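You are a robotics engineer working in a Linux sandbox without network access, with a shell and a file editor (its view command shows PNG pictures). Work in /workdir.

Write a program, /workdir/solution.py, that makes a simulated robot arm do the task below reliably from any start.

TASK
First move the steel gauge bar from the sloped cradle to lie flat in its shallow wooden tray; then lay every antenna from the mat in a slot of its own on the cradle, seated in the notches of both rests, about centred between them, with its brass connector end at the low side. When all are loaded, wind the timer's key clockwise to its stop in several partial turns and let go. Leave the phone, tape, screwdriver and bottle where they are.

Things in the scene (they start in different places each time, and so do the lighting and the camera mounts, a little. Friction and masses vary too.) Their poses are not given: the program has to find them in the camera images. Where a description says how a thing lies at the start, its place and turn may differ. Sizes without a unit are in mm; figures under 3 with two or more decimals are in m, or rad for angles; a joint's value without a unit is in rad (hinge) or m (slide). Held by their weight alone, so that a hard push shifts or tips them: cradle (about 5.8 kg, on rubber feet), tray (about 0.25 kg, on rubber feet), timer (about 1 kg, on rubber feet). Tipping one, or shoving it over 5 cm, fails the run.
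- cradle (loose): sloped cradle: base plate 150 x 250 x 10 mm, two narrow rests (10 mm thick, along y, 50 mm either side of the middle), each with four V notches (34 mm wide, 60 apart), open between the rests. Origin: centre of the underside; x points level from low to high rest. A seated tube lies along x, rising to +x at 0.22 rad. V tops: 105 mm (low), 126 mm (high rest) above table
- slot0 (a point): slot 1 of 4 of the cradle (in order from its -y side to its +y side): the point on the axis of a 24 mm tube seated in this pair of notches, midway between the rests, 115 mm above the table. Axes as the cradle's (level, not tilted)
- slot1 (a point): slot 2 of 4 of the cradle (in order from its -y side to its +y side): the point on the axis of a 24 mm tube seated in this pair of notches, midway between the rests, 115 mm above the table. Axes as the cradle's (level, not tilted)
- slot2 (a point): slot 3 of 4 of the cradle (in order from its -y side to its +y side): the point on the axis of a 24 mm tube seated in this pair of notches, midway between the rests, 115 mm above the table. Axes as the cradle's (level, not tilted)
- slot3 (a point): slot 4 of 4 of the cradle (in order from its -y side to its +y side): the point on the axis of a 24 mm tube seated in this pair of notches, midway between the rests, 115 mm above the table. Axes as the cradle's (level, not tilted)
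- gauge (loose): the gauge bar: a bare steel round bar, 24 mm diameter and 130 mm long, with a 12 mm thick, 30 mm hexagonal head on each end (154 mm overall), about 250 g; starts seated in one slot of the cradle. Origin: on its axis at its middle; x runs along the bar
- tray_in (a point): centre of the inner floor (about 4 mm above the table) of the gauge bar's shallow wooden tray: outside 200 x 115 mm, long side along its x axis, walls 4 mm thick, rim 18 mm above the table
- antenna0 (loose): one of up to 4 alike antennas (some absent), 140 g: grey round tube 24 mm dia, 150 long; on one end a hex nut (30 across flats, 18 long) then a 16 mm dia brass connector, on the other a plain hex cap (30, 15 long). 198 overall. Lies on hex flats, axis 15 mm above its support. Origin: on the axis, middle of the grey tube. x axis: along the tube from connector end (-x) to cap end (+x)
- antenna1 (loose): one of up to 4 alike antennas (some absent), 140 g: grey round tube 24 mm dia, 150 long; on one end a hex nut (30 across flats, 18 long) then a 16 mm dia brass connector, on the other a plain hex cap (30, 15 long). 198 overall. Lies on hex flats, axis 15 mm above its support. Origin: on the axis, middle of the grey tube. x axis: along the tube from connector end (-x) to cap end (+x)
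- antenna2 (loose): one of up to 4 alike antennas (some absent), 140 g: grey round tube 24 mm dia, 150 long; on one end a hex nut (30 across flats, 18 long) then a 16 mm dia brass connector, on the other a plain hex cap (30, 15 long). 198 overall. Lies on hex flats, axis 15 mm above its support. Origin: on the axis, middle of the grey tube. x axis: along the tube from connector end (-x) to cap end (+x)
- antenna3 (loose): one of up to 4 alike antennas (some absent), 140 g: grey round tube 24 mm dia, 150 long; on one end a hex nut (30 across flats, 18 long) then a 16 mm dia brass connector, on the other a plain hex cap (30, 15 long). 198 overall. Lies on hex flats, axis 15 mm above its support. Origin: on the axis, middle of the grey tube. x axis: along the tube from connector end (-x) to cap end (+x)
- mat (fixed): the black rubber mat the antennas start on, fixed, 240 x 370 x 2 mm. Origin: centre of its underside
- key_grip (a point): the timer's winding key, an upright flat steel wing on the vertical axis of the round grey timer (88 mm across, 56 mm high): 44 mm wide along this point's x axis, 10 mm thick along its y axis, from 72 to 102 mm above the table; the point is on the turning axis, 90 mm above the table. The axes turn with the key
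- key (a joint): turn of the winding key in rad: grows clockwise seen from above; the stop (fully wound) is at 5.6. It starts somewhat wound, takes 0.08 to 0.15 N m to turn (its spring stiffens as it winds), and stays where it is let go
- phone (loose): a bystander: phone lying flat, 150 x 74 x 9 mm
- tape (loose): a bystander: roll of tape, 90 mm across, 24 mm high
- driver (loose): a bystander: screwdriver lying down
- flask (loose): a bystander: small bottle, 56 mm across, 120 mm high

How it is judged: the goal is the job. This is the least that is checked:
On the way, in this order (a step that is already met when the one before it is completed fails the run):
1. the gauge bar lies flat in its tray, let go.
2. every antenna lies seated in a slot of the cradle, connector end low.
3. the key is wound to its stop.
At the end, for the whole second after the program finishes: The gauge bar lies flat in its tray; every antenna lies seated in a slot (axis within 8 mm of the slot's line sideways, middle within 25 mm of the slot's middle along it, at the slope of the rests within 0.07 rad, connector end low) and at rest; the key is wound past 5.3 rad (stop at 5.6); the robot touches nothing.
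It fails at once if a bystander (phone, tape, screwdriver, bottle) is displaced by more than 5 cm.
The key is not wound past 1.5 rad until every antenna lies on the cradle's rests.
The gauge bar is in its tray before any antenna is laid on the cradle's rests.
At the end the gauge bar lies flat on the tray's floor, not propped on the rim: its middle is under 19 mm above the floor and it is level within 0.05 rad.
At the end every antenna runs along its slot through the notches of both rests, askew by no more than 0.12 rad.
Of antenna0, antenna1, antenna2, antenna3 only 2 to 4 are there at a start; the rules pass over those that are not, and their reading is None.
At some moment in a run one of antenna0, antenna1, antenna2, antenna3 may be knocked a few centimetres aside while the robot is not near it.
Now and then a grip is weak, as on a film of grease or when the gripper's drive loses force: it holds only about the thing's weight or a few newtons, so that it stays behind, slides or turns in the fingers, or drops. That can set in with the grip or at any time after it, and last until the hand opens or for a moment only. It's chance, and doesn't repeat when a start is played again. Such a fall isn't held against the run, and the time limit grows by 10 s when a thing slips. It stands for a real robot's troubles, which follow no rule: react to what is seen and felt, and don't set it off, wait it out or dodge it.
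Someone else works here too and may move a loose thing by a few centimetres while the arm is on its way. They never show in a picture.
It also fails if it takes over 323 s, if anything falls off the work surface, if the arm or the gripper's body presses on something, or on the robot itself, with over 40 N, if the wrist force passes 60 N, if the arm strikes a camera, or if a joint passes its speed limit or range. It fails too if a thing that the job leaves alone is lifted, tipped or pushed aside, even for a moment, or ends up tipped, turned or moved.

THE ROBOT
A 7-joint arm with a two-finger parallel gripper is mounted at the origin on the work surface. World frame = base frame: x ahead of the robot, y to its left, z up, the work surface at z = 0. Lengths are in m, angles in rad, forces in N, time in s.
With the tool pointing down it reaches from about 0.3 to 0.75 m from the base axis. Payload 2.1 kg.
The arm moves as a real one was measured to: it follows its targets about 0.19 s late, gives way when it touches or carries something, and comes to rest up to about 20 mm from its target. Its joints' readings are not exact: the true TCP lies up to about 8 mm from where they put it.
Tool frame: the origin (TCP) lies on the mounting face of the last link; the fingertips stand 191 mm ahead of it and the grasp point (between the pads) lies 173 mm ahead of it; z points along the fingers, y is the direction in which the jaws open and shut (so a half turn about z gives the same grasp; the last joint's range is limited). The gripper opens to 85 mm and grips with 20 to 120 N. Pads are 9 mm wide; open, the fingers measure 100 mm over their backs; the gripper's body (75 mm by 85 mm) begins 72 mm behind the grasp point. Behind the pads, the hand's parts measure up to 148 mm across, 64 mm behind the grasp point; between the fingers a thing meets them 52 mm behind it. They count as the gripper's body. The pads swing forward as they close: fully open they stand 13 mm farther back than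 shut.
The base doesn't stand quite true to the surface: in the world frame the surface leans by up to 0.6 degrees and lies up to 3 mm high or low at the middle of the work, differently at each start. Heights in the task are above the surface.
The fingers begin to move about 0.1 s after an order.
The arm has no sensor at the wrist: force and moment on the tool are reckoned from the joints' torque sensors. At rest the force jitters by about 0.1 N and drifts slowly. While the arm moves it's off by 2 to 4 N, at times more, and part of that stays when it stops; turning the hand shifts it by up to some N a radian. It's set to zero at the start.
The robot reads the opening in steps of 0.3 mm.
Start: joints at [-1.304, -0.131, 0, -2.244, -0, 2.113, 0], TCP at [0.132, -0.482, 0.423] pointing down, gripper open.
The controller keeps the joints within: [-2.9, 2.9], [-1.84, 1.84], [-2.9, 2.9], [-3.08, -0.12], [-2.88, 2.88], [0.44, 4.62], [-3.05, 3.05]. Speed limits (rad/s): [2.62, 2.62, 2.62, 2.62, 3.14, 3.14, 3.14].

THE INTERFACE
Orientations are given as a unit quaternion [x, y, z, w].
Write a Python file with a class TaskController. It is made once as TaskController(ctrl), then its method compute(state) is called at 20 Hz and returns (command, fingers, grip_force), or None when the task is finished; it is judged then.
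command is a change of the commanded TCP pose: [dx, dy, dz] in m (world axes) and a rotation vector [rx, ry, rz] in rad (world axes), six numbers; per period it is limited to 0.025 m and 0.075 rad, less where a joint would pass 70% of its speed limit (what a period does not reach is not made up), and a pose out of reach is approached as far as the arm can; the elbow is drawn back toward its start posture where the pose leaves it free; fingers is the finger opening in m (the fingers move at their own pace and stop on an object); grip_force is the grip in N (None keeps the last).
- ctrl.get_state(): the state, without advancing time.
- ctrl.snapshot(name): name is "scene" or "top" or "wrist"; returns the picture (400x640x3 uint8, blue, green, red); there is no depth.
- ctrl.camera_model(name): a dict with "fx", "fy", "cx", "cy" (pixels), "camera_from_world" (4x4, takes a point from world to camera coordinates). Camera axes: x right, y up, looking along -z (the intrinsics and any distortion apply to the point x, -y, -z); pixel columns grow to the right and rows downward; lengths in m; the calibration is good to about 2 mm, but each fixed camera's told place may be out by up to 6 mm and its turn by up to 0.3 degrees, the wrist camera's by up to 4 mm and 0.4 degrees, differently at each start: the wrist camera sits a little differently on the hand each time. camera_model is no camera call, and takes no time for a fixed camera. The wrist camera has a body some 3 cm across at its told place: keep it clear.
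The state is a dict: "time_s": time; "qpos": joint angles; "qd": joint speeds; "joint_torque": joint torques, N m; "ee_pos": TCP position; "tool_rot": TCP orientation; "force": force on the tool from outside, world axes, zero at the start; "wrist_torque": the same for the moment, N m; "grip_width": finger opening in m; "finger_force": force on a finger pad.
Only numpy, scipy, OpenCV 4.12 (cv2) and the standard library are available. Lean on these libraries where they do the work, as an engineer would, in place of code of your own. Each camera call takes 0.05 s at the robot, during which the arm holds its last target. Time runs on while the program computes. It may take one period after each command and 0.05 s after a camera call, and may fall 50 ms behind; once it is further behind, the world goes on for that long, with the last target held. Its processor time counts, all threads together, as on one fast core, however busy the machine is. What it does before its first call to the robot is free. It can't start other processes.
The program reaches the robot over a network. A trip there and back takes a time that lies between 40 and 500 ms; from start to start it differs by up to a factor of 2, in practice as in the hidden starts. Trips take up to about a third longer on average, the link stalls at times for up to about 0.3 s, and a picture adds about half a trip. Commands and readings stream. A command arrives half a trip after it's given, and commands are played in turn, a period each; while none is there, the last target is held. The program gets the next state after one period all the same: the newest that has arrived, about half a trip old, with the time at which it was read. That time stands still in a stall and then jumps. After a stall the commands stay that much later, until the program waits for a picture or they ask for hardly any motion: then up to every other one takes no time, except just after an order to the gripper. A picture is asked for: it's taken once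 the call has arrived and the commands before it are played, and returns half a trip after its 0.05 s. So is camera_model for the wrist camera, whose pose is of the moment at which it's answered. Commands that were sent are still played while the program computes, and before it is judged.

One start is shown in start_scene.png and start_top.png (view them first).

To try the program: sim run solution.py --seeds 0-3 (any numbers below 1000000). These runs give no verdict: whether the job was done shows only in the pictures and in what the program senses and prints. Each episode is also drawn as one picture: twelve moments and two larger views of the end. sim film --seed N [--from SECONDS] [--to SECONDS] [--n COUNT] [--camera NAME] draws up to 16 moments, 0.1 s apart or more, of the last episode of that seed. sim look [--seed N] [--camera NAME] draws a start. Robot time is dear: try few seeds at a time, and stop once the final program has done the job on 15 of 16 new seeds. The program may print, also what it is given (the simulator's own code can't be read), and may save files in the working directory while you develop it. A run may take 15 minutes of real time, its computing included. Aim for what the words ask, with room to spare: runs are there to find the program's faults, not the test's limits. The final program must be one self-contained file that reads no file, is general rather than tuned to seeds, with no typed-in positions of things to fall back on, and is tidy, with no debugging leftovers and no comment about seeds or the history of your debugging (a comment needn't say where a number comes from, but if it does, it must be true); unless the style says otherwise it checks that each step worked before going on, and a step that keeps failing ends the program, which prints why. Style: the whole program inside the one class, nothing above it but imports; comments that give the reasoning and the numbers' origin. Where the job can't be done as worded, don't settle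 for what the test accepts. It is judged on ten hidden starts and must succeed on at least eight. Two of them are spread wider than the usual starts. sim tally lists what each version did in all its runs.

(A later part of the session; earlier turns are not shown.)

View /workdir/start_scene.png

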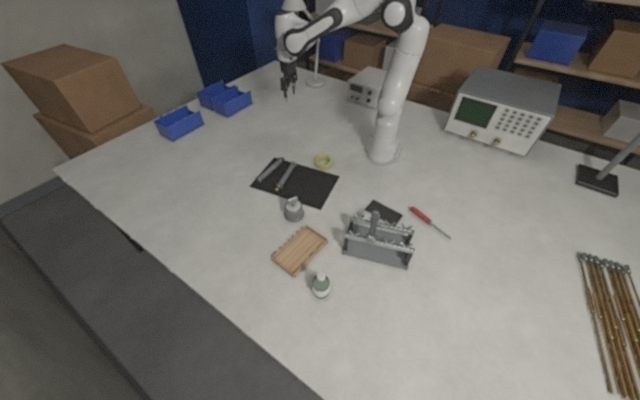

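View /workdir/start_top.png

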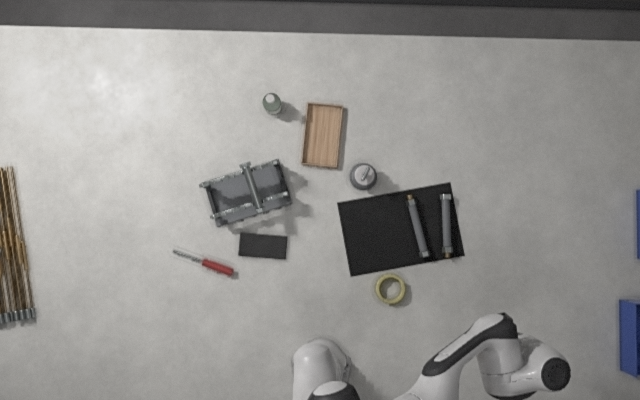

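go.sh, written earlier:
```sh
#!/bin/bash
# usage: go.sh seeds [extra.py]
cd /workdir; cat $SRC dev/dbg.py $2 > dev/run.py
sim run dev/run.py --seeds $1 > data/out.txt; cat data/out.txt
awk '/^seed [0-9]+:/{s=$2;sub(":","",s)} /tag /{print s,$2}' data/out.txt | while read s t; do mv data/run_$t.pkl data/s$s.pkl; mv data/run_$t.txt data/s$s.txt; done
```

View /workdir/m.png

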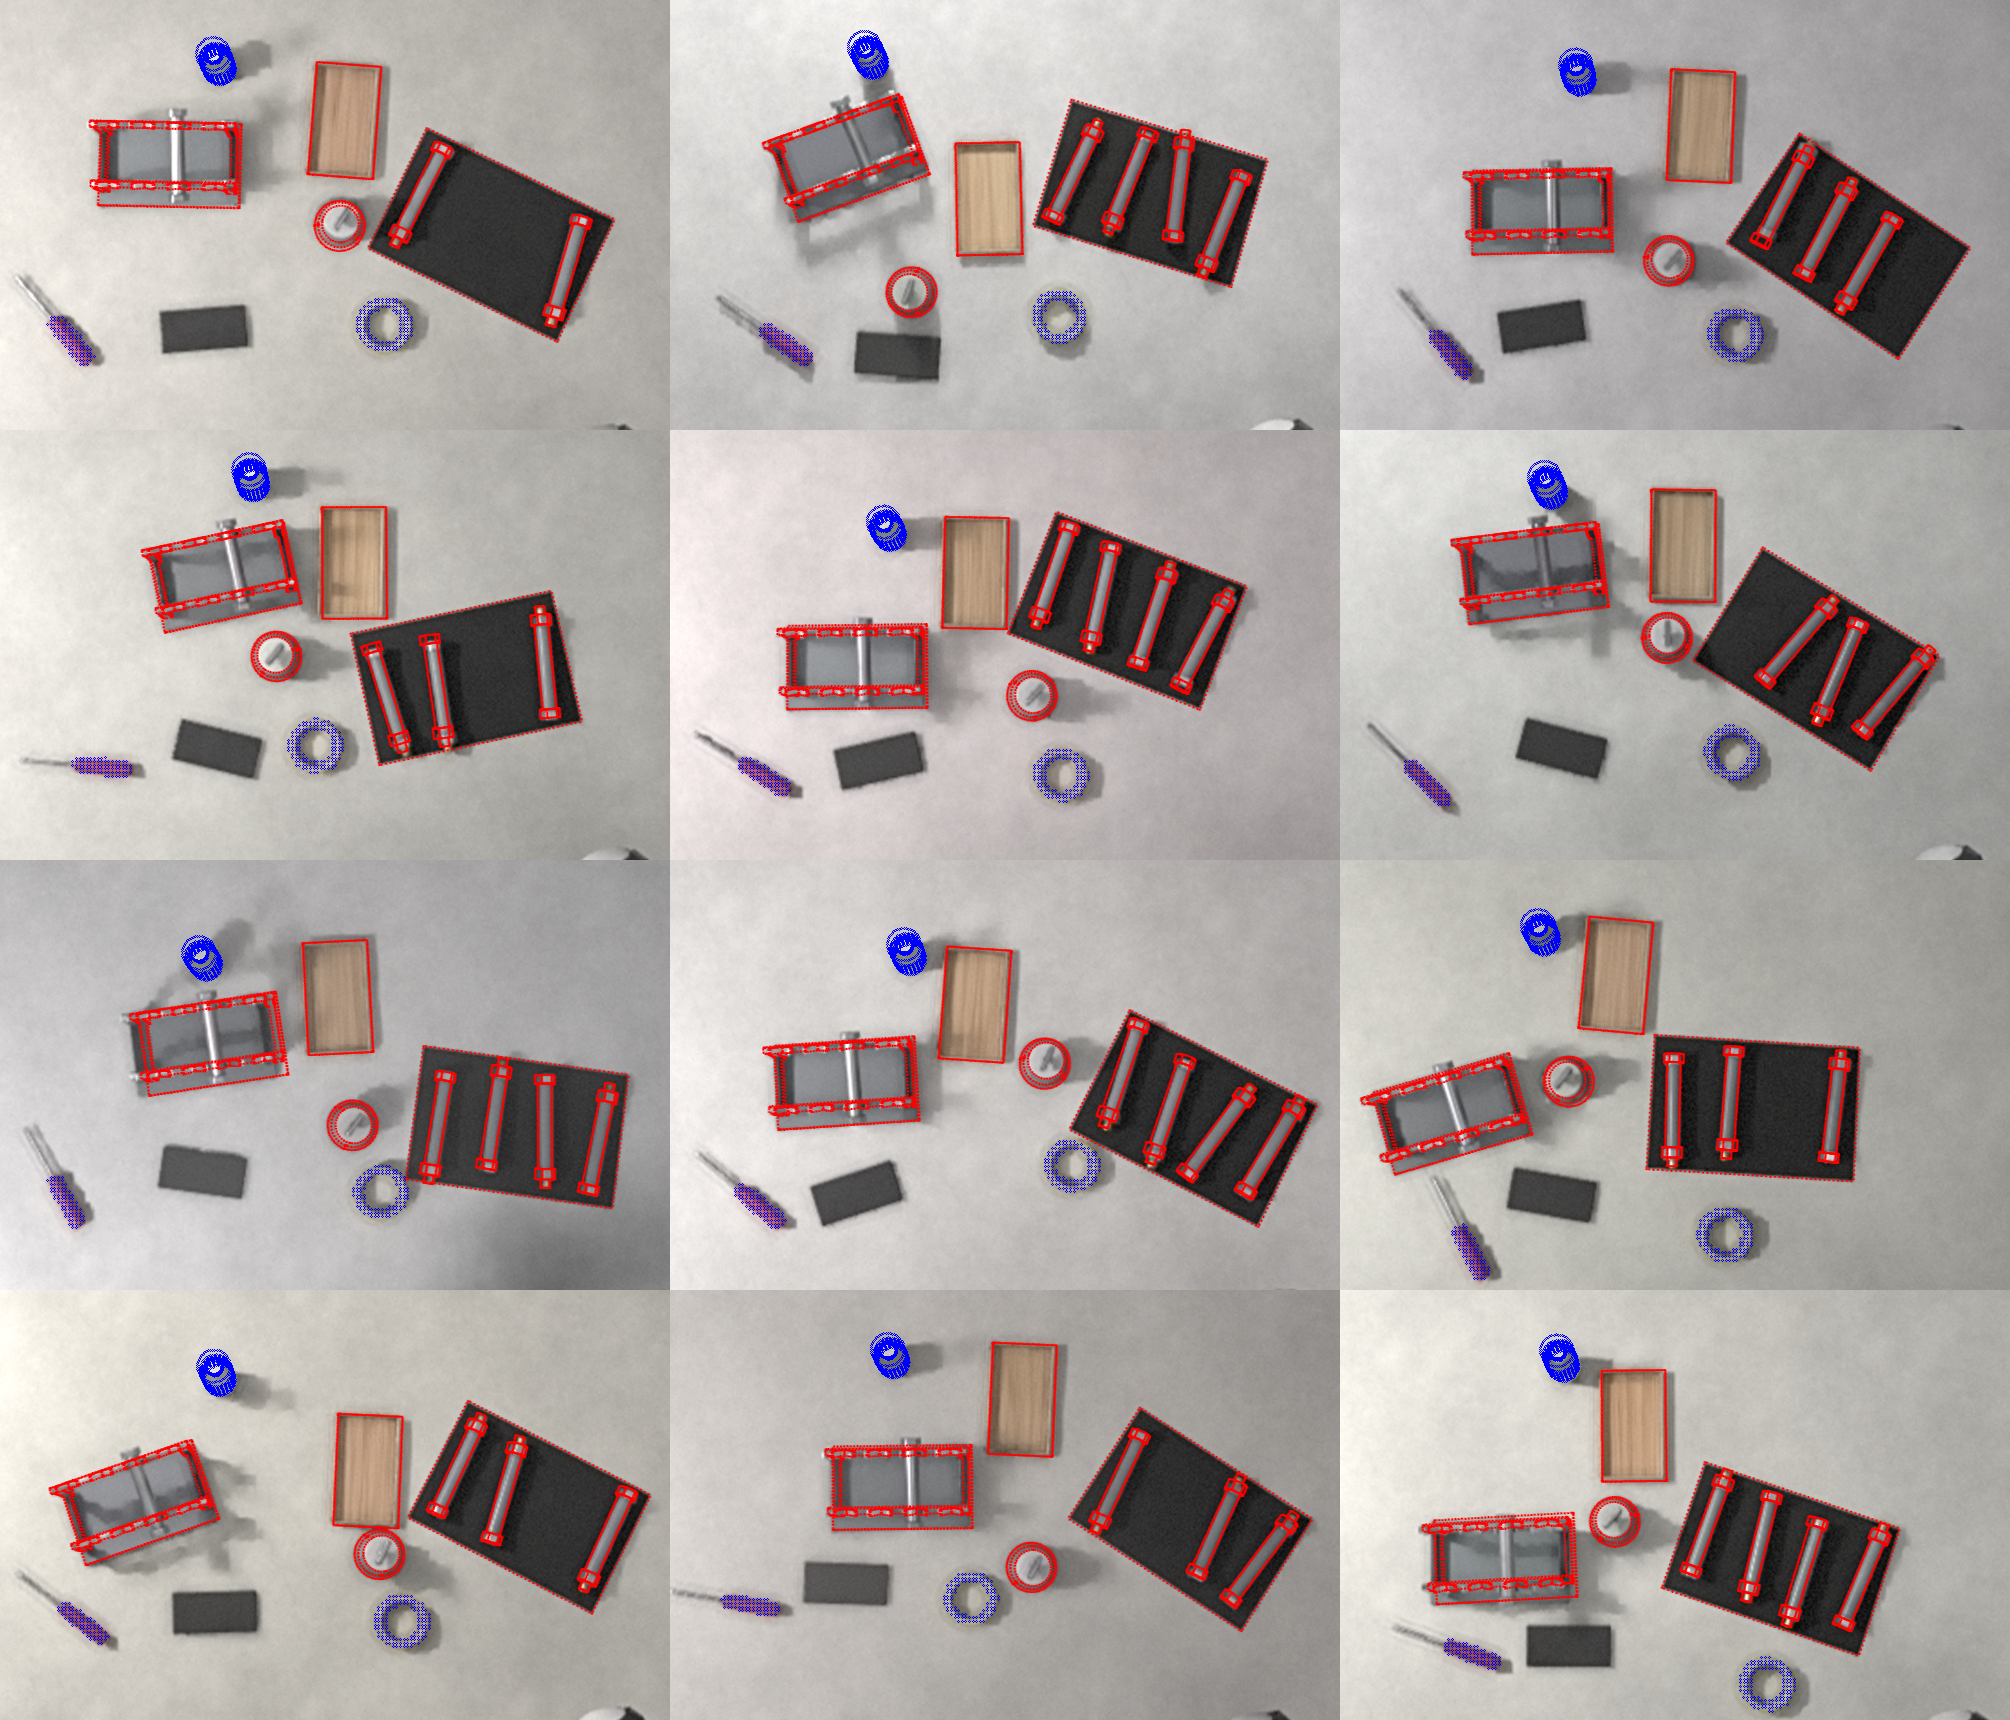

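```bash
cd /workdir; cat dev/p1.py dev/p2.py > solution.py; sed -i 's/cat $SRC/cat solution.py/' dev/go.sh; time dev/go.sh 0; cat data/s0.txt
```

```text
seed 0: ran (96.49 s, 4.87 s of it while the program computed)
  peaks (forces smoothed over 0.04 s; joint_speed as a share of its limit): {'wrist_N': 6.73, 'joint_speed': 0.37}; upsets: ['antenna0 knocked at 51.5 s']
  printed:
    the fingers closed to 16 mm, not on the tube
    the fingers closed to 19 mm, not on the tube
    could not get the fingers round the bar
    the fingers closed to 14 mm, not on the tube
    the fingers closed to 19 mm, not on the tube
    the fingers closed to 15 mm, not on the tube
    the fingers closed to 19 mm, not on the tube
    the fingers closed to 18 mm, not on the tube
    stopped at 95 s: an antenna could not be seated in the cradle
    tag 98478e84 cpu 7.7
seed 0 drawn, picture: /workdir/pics/film_15_0.png
1 run
   0.6 calib [-2.465 -1.254 -1.428] lag 8
   5.9 LOOK 0 goal [ 0.633  0.23   0.205 -0.027  0.   ] err [  3.1  -1.2  -4.3  -5.9 -21.2  -4.1]
   5.9    cradle_shape [635.7 219.9   3.5] [ 0.015  0.003 -0.014] score 0.70  cpu 0.15
   5.9       fit gauge_shape [658.5 130.1 117.4] [ 0.059 -0.206 -0.103] 0.62
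   5.9       fit gauge_shape [634.2 191.  120.5] [ 0.016 -0.228 -0.074] 0.68
   5.9       fit gauge_shape [655.2 251.2 120.4] [ 0.013 -0.199 -0.022] 0.36
   5.9       fit gauge_shape [654.6 310.2 121.4] [-0.013 -0.207 -0.064] 0.58
   7.2 LOOK 1 goal [0.634 0.191 0.205 0.016 0.   ] err [ 11.9   2.   -5.4  -5.1 -14.6 -10.3]
   7.2       fit gauge_shape [632.7 191.7 119.4] [ 0.021 -0.237  0.065] 0.70
   7.2       fit gauge_shape [653.5 284.4 122.5] [-0.022 -0.136 -0.038] 0.64
   7.2       fit gauge_shape [757.8 269.5 123.5] [ 0.324 -0.346  0.021] 0.41
   7.2       fit gauge_shape [752.8 125.8 129.9] [-0.625 -0.324  0.025] 0.40
   7.2       fit gauge_shape [659.5 127.7  93.6] [ 0.029 -0.087  0.084] 0.57
   8.8 LOOK 2 goal [0.631 0.192 0.172 0.021 0.237] err [ 6.   1.2 -4.4 -4.2 12.6 12.6]
   8.8       fit gauge_shape [637.3 193.9  95.5] [ 0.021 -0.148 -0.214] 0.71
   8.8       fit gauge_shape [634.3 194.8 114.5] [ 0.034 -0.301 -0.07 ] 0.67
  10.1 LOOK 3 goal [0.636 0.194 0.148 0.021 0.148] err [  1.7  -1.2  -2.4  -3.2 -22.6  -8.8]
  10.1       fit gauge_shape [637.4 195.   96. ] [ 0.026 -0.167 -0.116] 0.72
  10.1       fit gauge_shape [653.9 178.4  87.5] [-0.085 -0.231 -0.141] 0.47
  11.8 settle True 1.6s [ 1.4  0.5 -1.9  0.5 -2.7 -0. ]
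  13.2 lower True err [-0.5 -0.3  5.7 -1.4  6.   1. ] dF [0.185 0.486 1.585]
  13.8 fingers (0, 80) 21.0 0.6s F 78
  16.9 LOOK 4 goal [ 0.709 -0.082  0.205 -0.087  0.   ] err [ -1.3   1.5  -0.3  -0.9 -15.2   5.2]
  16.9       fit gauge_shape [693.5 -79.6 197.9] [-0.081  0.017 -0.199] 0.72
  16.9    held [-14.9  -0.3  -6.6] [ 0.001  0.032 -0.199] was [ 0.  0. -8.] [0. 0. 0.]
  16.9    tray_shape [704.5 -94.1   2.1] [-0.071 -0.005 -0.001] score 0.74  cpu 0.04
  18.4 LOOK 5 goal [ 0.719 -0.095  0.073 -0.071  0.037] err [-3.5  2.4 -4.1  5.2 11.1 -3.8]
  18.4       fit gauge_shape [714.4 -92.6  62.2] [-0.075  0.01  -0.233] 0.65
  18.4       fit gauge_shape [715.3 -92.7  65.2] [-0.076 -0.114 -0.142] 0.68
  18.4       fit gauge_shape [716.3 -93.4  60.1] [-0.082 -0.269 -0.158] 0.62
  18.4       fit gauge_shape [714.  -92.5  63.8] [-0.07  -0.026 -0.161] 0.78
  18.4       fit gauge_shape [716.4 -93.3  61.3] [-0.082 -0.328 -0.062] 0.59
  18.4    held [-1.7 -0.3 -5.3] [ 0.004 -0.001 -0.165] was [-14.9  -0.3  -6.6] [ 0.001  0.032 -0.199]
  18.4    tray_shape [709.5 -87.8   1.8] [-0.064 -0.003 -0.001] score 0.84  cpu 0.04
  20.2 settle True 1.5s [-0.4 -0.  -1.5  1.1 -0.8  6.5]
  21.6 lower False err [-2.3  0.2  7.3  0.8  7.1  3.5] dF [-0.558 -0.251 -1.909]
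  22.0 fingers (0.042,) 41.8 0.4s F 0
  23.6 LOOK 6 goal [ 0.711 -0.088  0.127 -0.064  0.002] err [  9.4  -0.7  11.8  -1.5 -29.8   2.7]
  23.6    tray_shape [708.8 -91.9   0.4] [-0.069 -0.005  0.   ] score 0.82  cpu 0.04
  23.6       fit gauge_shape [709.  -97.1  21.2] [ 0.026 -0.002  0.054] 0.58
  23.6       fit gauge_shape [ 707.6 -102.    16.3] [-0.167 -0.001 -0.077] 0.39
  26.1 LOOK 7 goal [ 0.581 -0.216  0.205 -0.471  0.   ] err [ 6.4 -4.5  9.9 -8.9  9.   7. ]
  26.1       fit antenna_shape [ 573.4 -230.8   25.2] [-0.481  0.01  -0.03 ] 1.00
  26.1       fit antenna_shape [ 571.6 -234.3   19.5] [-0.616 -0.015  0.017] 0.53
  26.1       fit antenna_shape [ 564.1 -245.5   17.9] [-0.586  0.024 -0.021] 0.62
  26.1       fit antenna_shape [ 569.1 -197.9   21.7] [-0.457  0.003 -0.112] 0.43
  26.1       fit antenna_shape [ 712.2 -120.4   20.1] [ 0.025  0.002 -0.052] 0.41
  28.3 LOOK 8 goal [ 0.568 -0.228  0.078 -0.481 -0.01 ] err [  2.   -2.6  10.  -12.    8.   -7. ]
  28.3       fit antenna_shape [ 575.3 -225.4   26.1] [-0.474 -0.014 -0.018] 1.04
  28.3       fit antenna_shape [ 577.6 -221.8   27.4] [-0.41   0.019 -0.063] 0.76
  29.7 settle True 1.2s [ 1.5 -1.  -0.7 -2.2  3.3 -6. ]
  31.2 lower True err [-6.1  3.   4.5  1.4  1.2 -6.3] dF [-0.197 -0.225  1.467]
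  31.8 fingers (0, 80) 16.4 0.6s F 78
  32.3 fingers (0.046,) 45.8 0.5s F 0
  35.3 LOOK 9 goal [ 0.446 -0.47   0.205 -0.314  0.   ] err [  2.1  -0.2   3.4 -13.7 -17.    2.3]
  35.3       fit antenna_shape [ 437.3 -480.5   24.9] [-0.291  0.022 -0.071] 1.04
  35.3       fit antenna_shape [ 431.1 -495.    17. ] [-0.42   0.002 -0.012] 0.56
  35.3       fit antenna_shape [ 381.6 -487.5   17.9] [ 2.747 -0.008  0.029] 0.41
  35.3       fit antenna_shape [ 439.7 -474.6   21.8] [-0.388 -0.009 -0.19 ] 0.49
  35.3       fit antenna_shape [ 437.6 -485.3   18.2] [-0.443 -0.02  -0.001] 0.41
  37.5 LOOK 10 goal [ 0.379 -0.463  0.079 -0.291 -0.022] err [ 1.6  2.4 -0.2 16.2 -3.1  0.5]
  37.5       fit antenna_shape [ 441.2 -475.6   24.5] [-0.283  0.011 -0.074] 0.98
  37.5       fit antenna_shape [ 439.2 -481.1   22.6] [-0.341  0.033 -0.081] 0.81
  39.6 settle True 1.1s [ 0.1  0.2  1.3  2.5 -9.7  4.5]
  40.9 lower True err [-1.1  0.2 -0.1  4.5  6.9 -0.3] dF [-2.22   0.233  0.359]
  41.5 fingers (0, 80) 18.7 0.5s F 80
  41.9 fingers (0.046,) 45.8 0.5s F 0
  44.9 LOOK 11 goal [ 0.575 -0.225  0.205 -0.474  0.   ] err [ 9.2 -6.8 -2.2 -3.4 14.6 -1.3]
  44.9       fit antenna_shape [ 572.8 -233.7   24.5] [-0.479  0.007 -0.021] 0.98
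  44.9       fit antenna_shape [ 574.6 -230.7   22.3] [-0.531 -0.019 -0.032] 0.84
  44.9       fit antenna_shape [ 564.5 -250.2   31.3] [-0.493 -0.002  0.017] 0.44
  44.9       fit antenna_shape [ 570.2 -239.9   28. ] [-0.659 -0.03   0.04 ] 0.39
  44.9       fit antenna_shape [ 570.3 -240.5   25.1] [-0.327 -0.023 -0.175] 0.35
  46.6 LOOK 12 goal [ 0.568 -0.231  0.078 -0.479 -0.007] err [ 3.5 -4.2 -5.  -3.2 12.2 -7.3]
  46.6       fit antenna_shape [ 577.2 -223.1   22.6] [-0.418 -0.    -0.025] 0.86
  46.6       fit antenna_shape [ 575.3 -227.4   25.5] [-0.471 -0.016 -0.037] 1.04
  48.2 settle True 1.3s [-0.2 -1.5  0.8 -8.   4.5  0.2]
  49.8 lower False err [-1.5  0.8  6.6 -2.7 -5.1 -6.3] dF [0.01  0.383 0.115]
  53.0 LOOK 13 goal [ 0.441 -0.476  0.205 -0.283  0.   ] err [  4.4   0.4   2.7 -15.1 -17.7  -9.3]
  53.0       fit antenna_shape [ 437.6 -482.3   25.6] [-0.295  0.038 -0.073] 1.04
  53.0       fit antenna_shape [ 436.  -489.6   22. ] [-0.192 -0.002  0.022] 0.51
  53.0       fit antenna_shape [ 431.3 -501.    27.9] [-0.426  0.013 -0.022] 0.60
  53.0       fit antenna_shape [ 440.1 -475.1   22.4] [-0.403 -0.003 -0.126] 0.46
  53.0       fit antenna_shape [ 425.2 -507.7   29.3] [ 2.686 -0.027 -0.121] 0.55
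  54.7 LOOK 14 goal [ 0.432 -0.481  0.079 -0.295 -0.038] err [ 4.2  2.8 -1.  13.6 -5.5 -7.6]
  54.7       fit antenna_shape [ 441.7 -479.2   27.9] [-0.289 -0.019  0.099] 1.03
  54.7       fit antenna_shape [ 437.3 -492.4   17.5] [-0.389  0.03  -0.005] 0.61
  56.0 settle True 1.0s [ 1.5 -0.8 -0.4  3.   0.2 -4.1]
  57.3 lower True err [-3.9  5.3  4.5  3.5 -0.6 -1.1] dF [-0.899  0.755  0.84 ]
  57.9 fingers (0, 80) 13.8 0.6s F 72
  58.4 fingers (0.046,) 44.6 0.5s F 0
  61.4 LOOK 15 goal [ 0.575 -0.227  0.205 -0.471  0.   ] err [ 11.   -6.5   1.4   1.4 -20.6  25.4]
  61.4       fit antenna_shape [ 475.4 -222.7   29.3] [-0.457 -0.01  -0.029] 0.93
  61.4       fit antenna_shape [ 478.3 -220.5   22.7] [-0.515 -0.012 -0.086] 0.83
  61.4       fit antenna_shape [ 684.1 -139.9   27.2] [2.92  0.017 0.032] 0.27
  61.4       fit antenna_shape [ 689.2 -155.5   25.3] [-0.556 -0.025 -0.028] 0.28
  61.4       fit antenna_shape [ 485.3 -209.6   24.4] [-0.725 -0.009 -0.017] 0.46
  63.8 LOOK 16 goal [ 0.47  -0.22   0.082 -0.457  0.01 ] err [ 0.  -2.6  0.2 -3.3  3.   5.7]
  63.8       fit antenna_shape [ 479.1 -215.5   23.2] [-0.445 -0.024 -0.02 ] 0.80
  63.8       fit antenna_shape [ 470.5 -231.8   30.2] [-0.554 -0.02  -0.04 ] 0.60
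  65.4 settle True 1.3s [-0.8 -1.2  1.4 -3.5  1.3 10.6]
  66.8 lower True err [-2.6  1.1 -1.8  2.6  1.7  5.6] dF [ 0.458 -0.388 -0.414]
  67.3 fingers (0, 80) 19.0 0.5s F 80
  67.8 fingers (0.046,) 45.8 0.5s F 0
  70.8 LOOK 17 goal [ 0.442 -0.479  0.205 -0.289  0.   ] err [  3.5   0.8  -4.4 -17.7 -17.1 -24.6]
  70.8       fit antenna_shape [ 437.6 -483.3   24.5] [-0.296  0.03  -0.066] 1.05
  70.8       fit antenna_shape [ 413.  -499.5   22.9] [-0.389  0.019 -0.014] 0.46
  70.8       fit antenna_shape [ 435.7 -488.7   26.7] [-0.446 -0.043 -0.08 ] 0.56
  70.8       fit antenna_shape [ 418.  -489.7   28. ] [2.601 0.011 0.11 ] 0.45
  70.8       fit antenna_shape [ 571.9 -604.6   29.1] [ 2.345  0.015 -0.016] 0.39
  72.5 LOOK 18 goal [ 0.432 -0.482  0.078 -0.296 -0.03 ] err [  2.7   3.6  -7.5   9.6  -2.7 -26.9]
  72.5       fit antenna_shape [ 442.  -479.6   27.1] [-0.289 -0.014 -0.067] 1.06
  72.5       fit antenna_shape [ 437.7 -493.5   24.3] [-0.382  0.012  0.026] 0.65
  73.9 settle True 1.1s [ 1.4 -0.4 -0.5  4.6 -3.1 -8.7]
  75.2 lower True err [-4.2  4.9  4.1  1.4  1.6  1.9] dF [ 0.639  0.761 -0.003]
  75.7 fingers (0, 80) 15.0 0.5s F 75
  76.2 fingers (0.046,) 45.5 0.5s F 0
  79.1 LOOK 19 goal [ 0.479 -0.215  0.205 -0.445  0.   ] err [ 4.  -5.7  3.8  5.3  4.6 29.4]
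  79.1       fit antenna_shape [ 475.5 -224.4   21.7] [-0.423 -0.025 -0.011] 0.89
  79.1       fit antenna_shape [ 462.2 -213.2   23.3] [-0.491 -0.025 -0.197] 0.61
  79.1       fit antenna_shape [ 451.9 -232.9   25.9] [-0.502 -0.017  0.052] 0.56
  79.1       fit antenna_shape [ 509.1 -266.1   21.3] [ 2.718  0.063 -0.067] 0.59
  79.1       fit antenna_shape [ 473.5 -230.4   26.1] [-0.537 -0.014  0.135] 0.55
  81.4 LOOK 20 goal [ 0.42  -0.199  0.073 -0.423  0.025] err [-0.5 -2.1  0.2  3.3  3.   7.8]
  81.4       fit antenna_shape [ 479.4 -215.8   23.1] [-0.413 -0.028 -0.014] 0.81
  81.4       fit antenna_shape [ 478.6 -217.9   21.1] [-0.436 -0.015 -0.044] 0.81
  82.7 settle True 1.1s [ 1.4 -1.1  1.  -2.  -8.6  7.4]
  84.1 lower True err [-2.7  1.1  3.5  2.9  7.1 -0.3] dF [-0.332  1.63   0.053]
  84.6 fingers (0, 80) 18.7 0.5s F 80
  85.1 fingers (0.046,) 45.8 0.5s F 0
  88.2 LOOK 21 goal [ 0.442 -0.48   0.205 -0.289  0.   ] err [  4.8  -2.5   0.6 -29.6  -9.3 -18.5]
  88.2       fit antenna_shape [ 437.4 -484.7   24.3] [-0.295  0.019 -0.076] 1.04
  88.2       fit antenna_shape [ 429.7 -507.4   26.5] [-0.384  0.01  -0.064] 0.45
  88.2       fit antenna_shape [ 432.4 -499.5   25.7] [-0.446 -0.016 -0.064] 0.58
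  88.2       fit antenna_shape [ 565.2 -595.9   27.9] [2.432 0.009 0.04 ] 0.40
  88.2       fit antenna_shape [ 438.5 -480.7   25.8] [-0.15  -0.013 -0.033] 0.55
  90.4 LOOK 22 goal [ 0.379 -0.467  0.078 -0.295 -0.019] err [  3.9   1.   -2.1   0.6   2.9 -19.6]
  90.4       fit antenna_shape [ 441.5 -479.6   25. ] [-0.287  0.013 -0.075] 0.99
  90.4       fit antenna_shape [ 440.1 -484.6   22.5] [-0.34   0.032 -0.073] 0.83
  92.8 settle True 1.4s [ 1.5  0.7 -0.1 -2.1 -2.3  1.2]
  94.1 lower True err [-1.6 -0.  -0.1  3.7  8.6 -0.3] dF [-0.461 -0.703  2.059]
  94.6 fingers (0, 80) 18.4 0.5s F 80
  95.1 fingers (0.046,) 45.8 0.5s F 0

real	2m35.351s
user	0m0.039s
sys	0m0.019s
```

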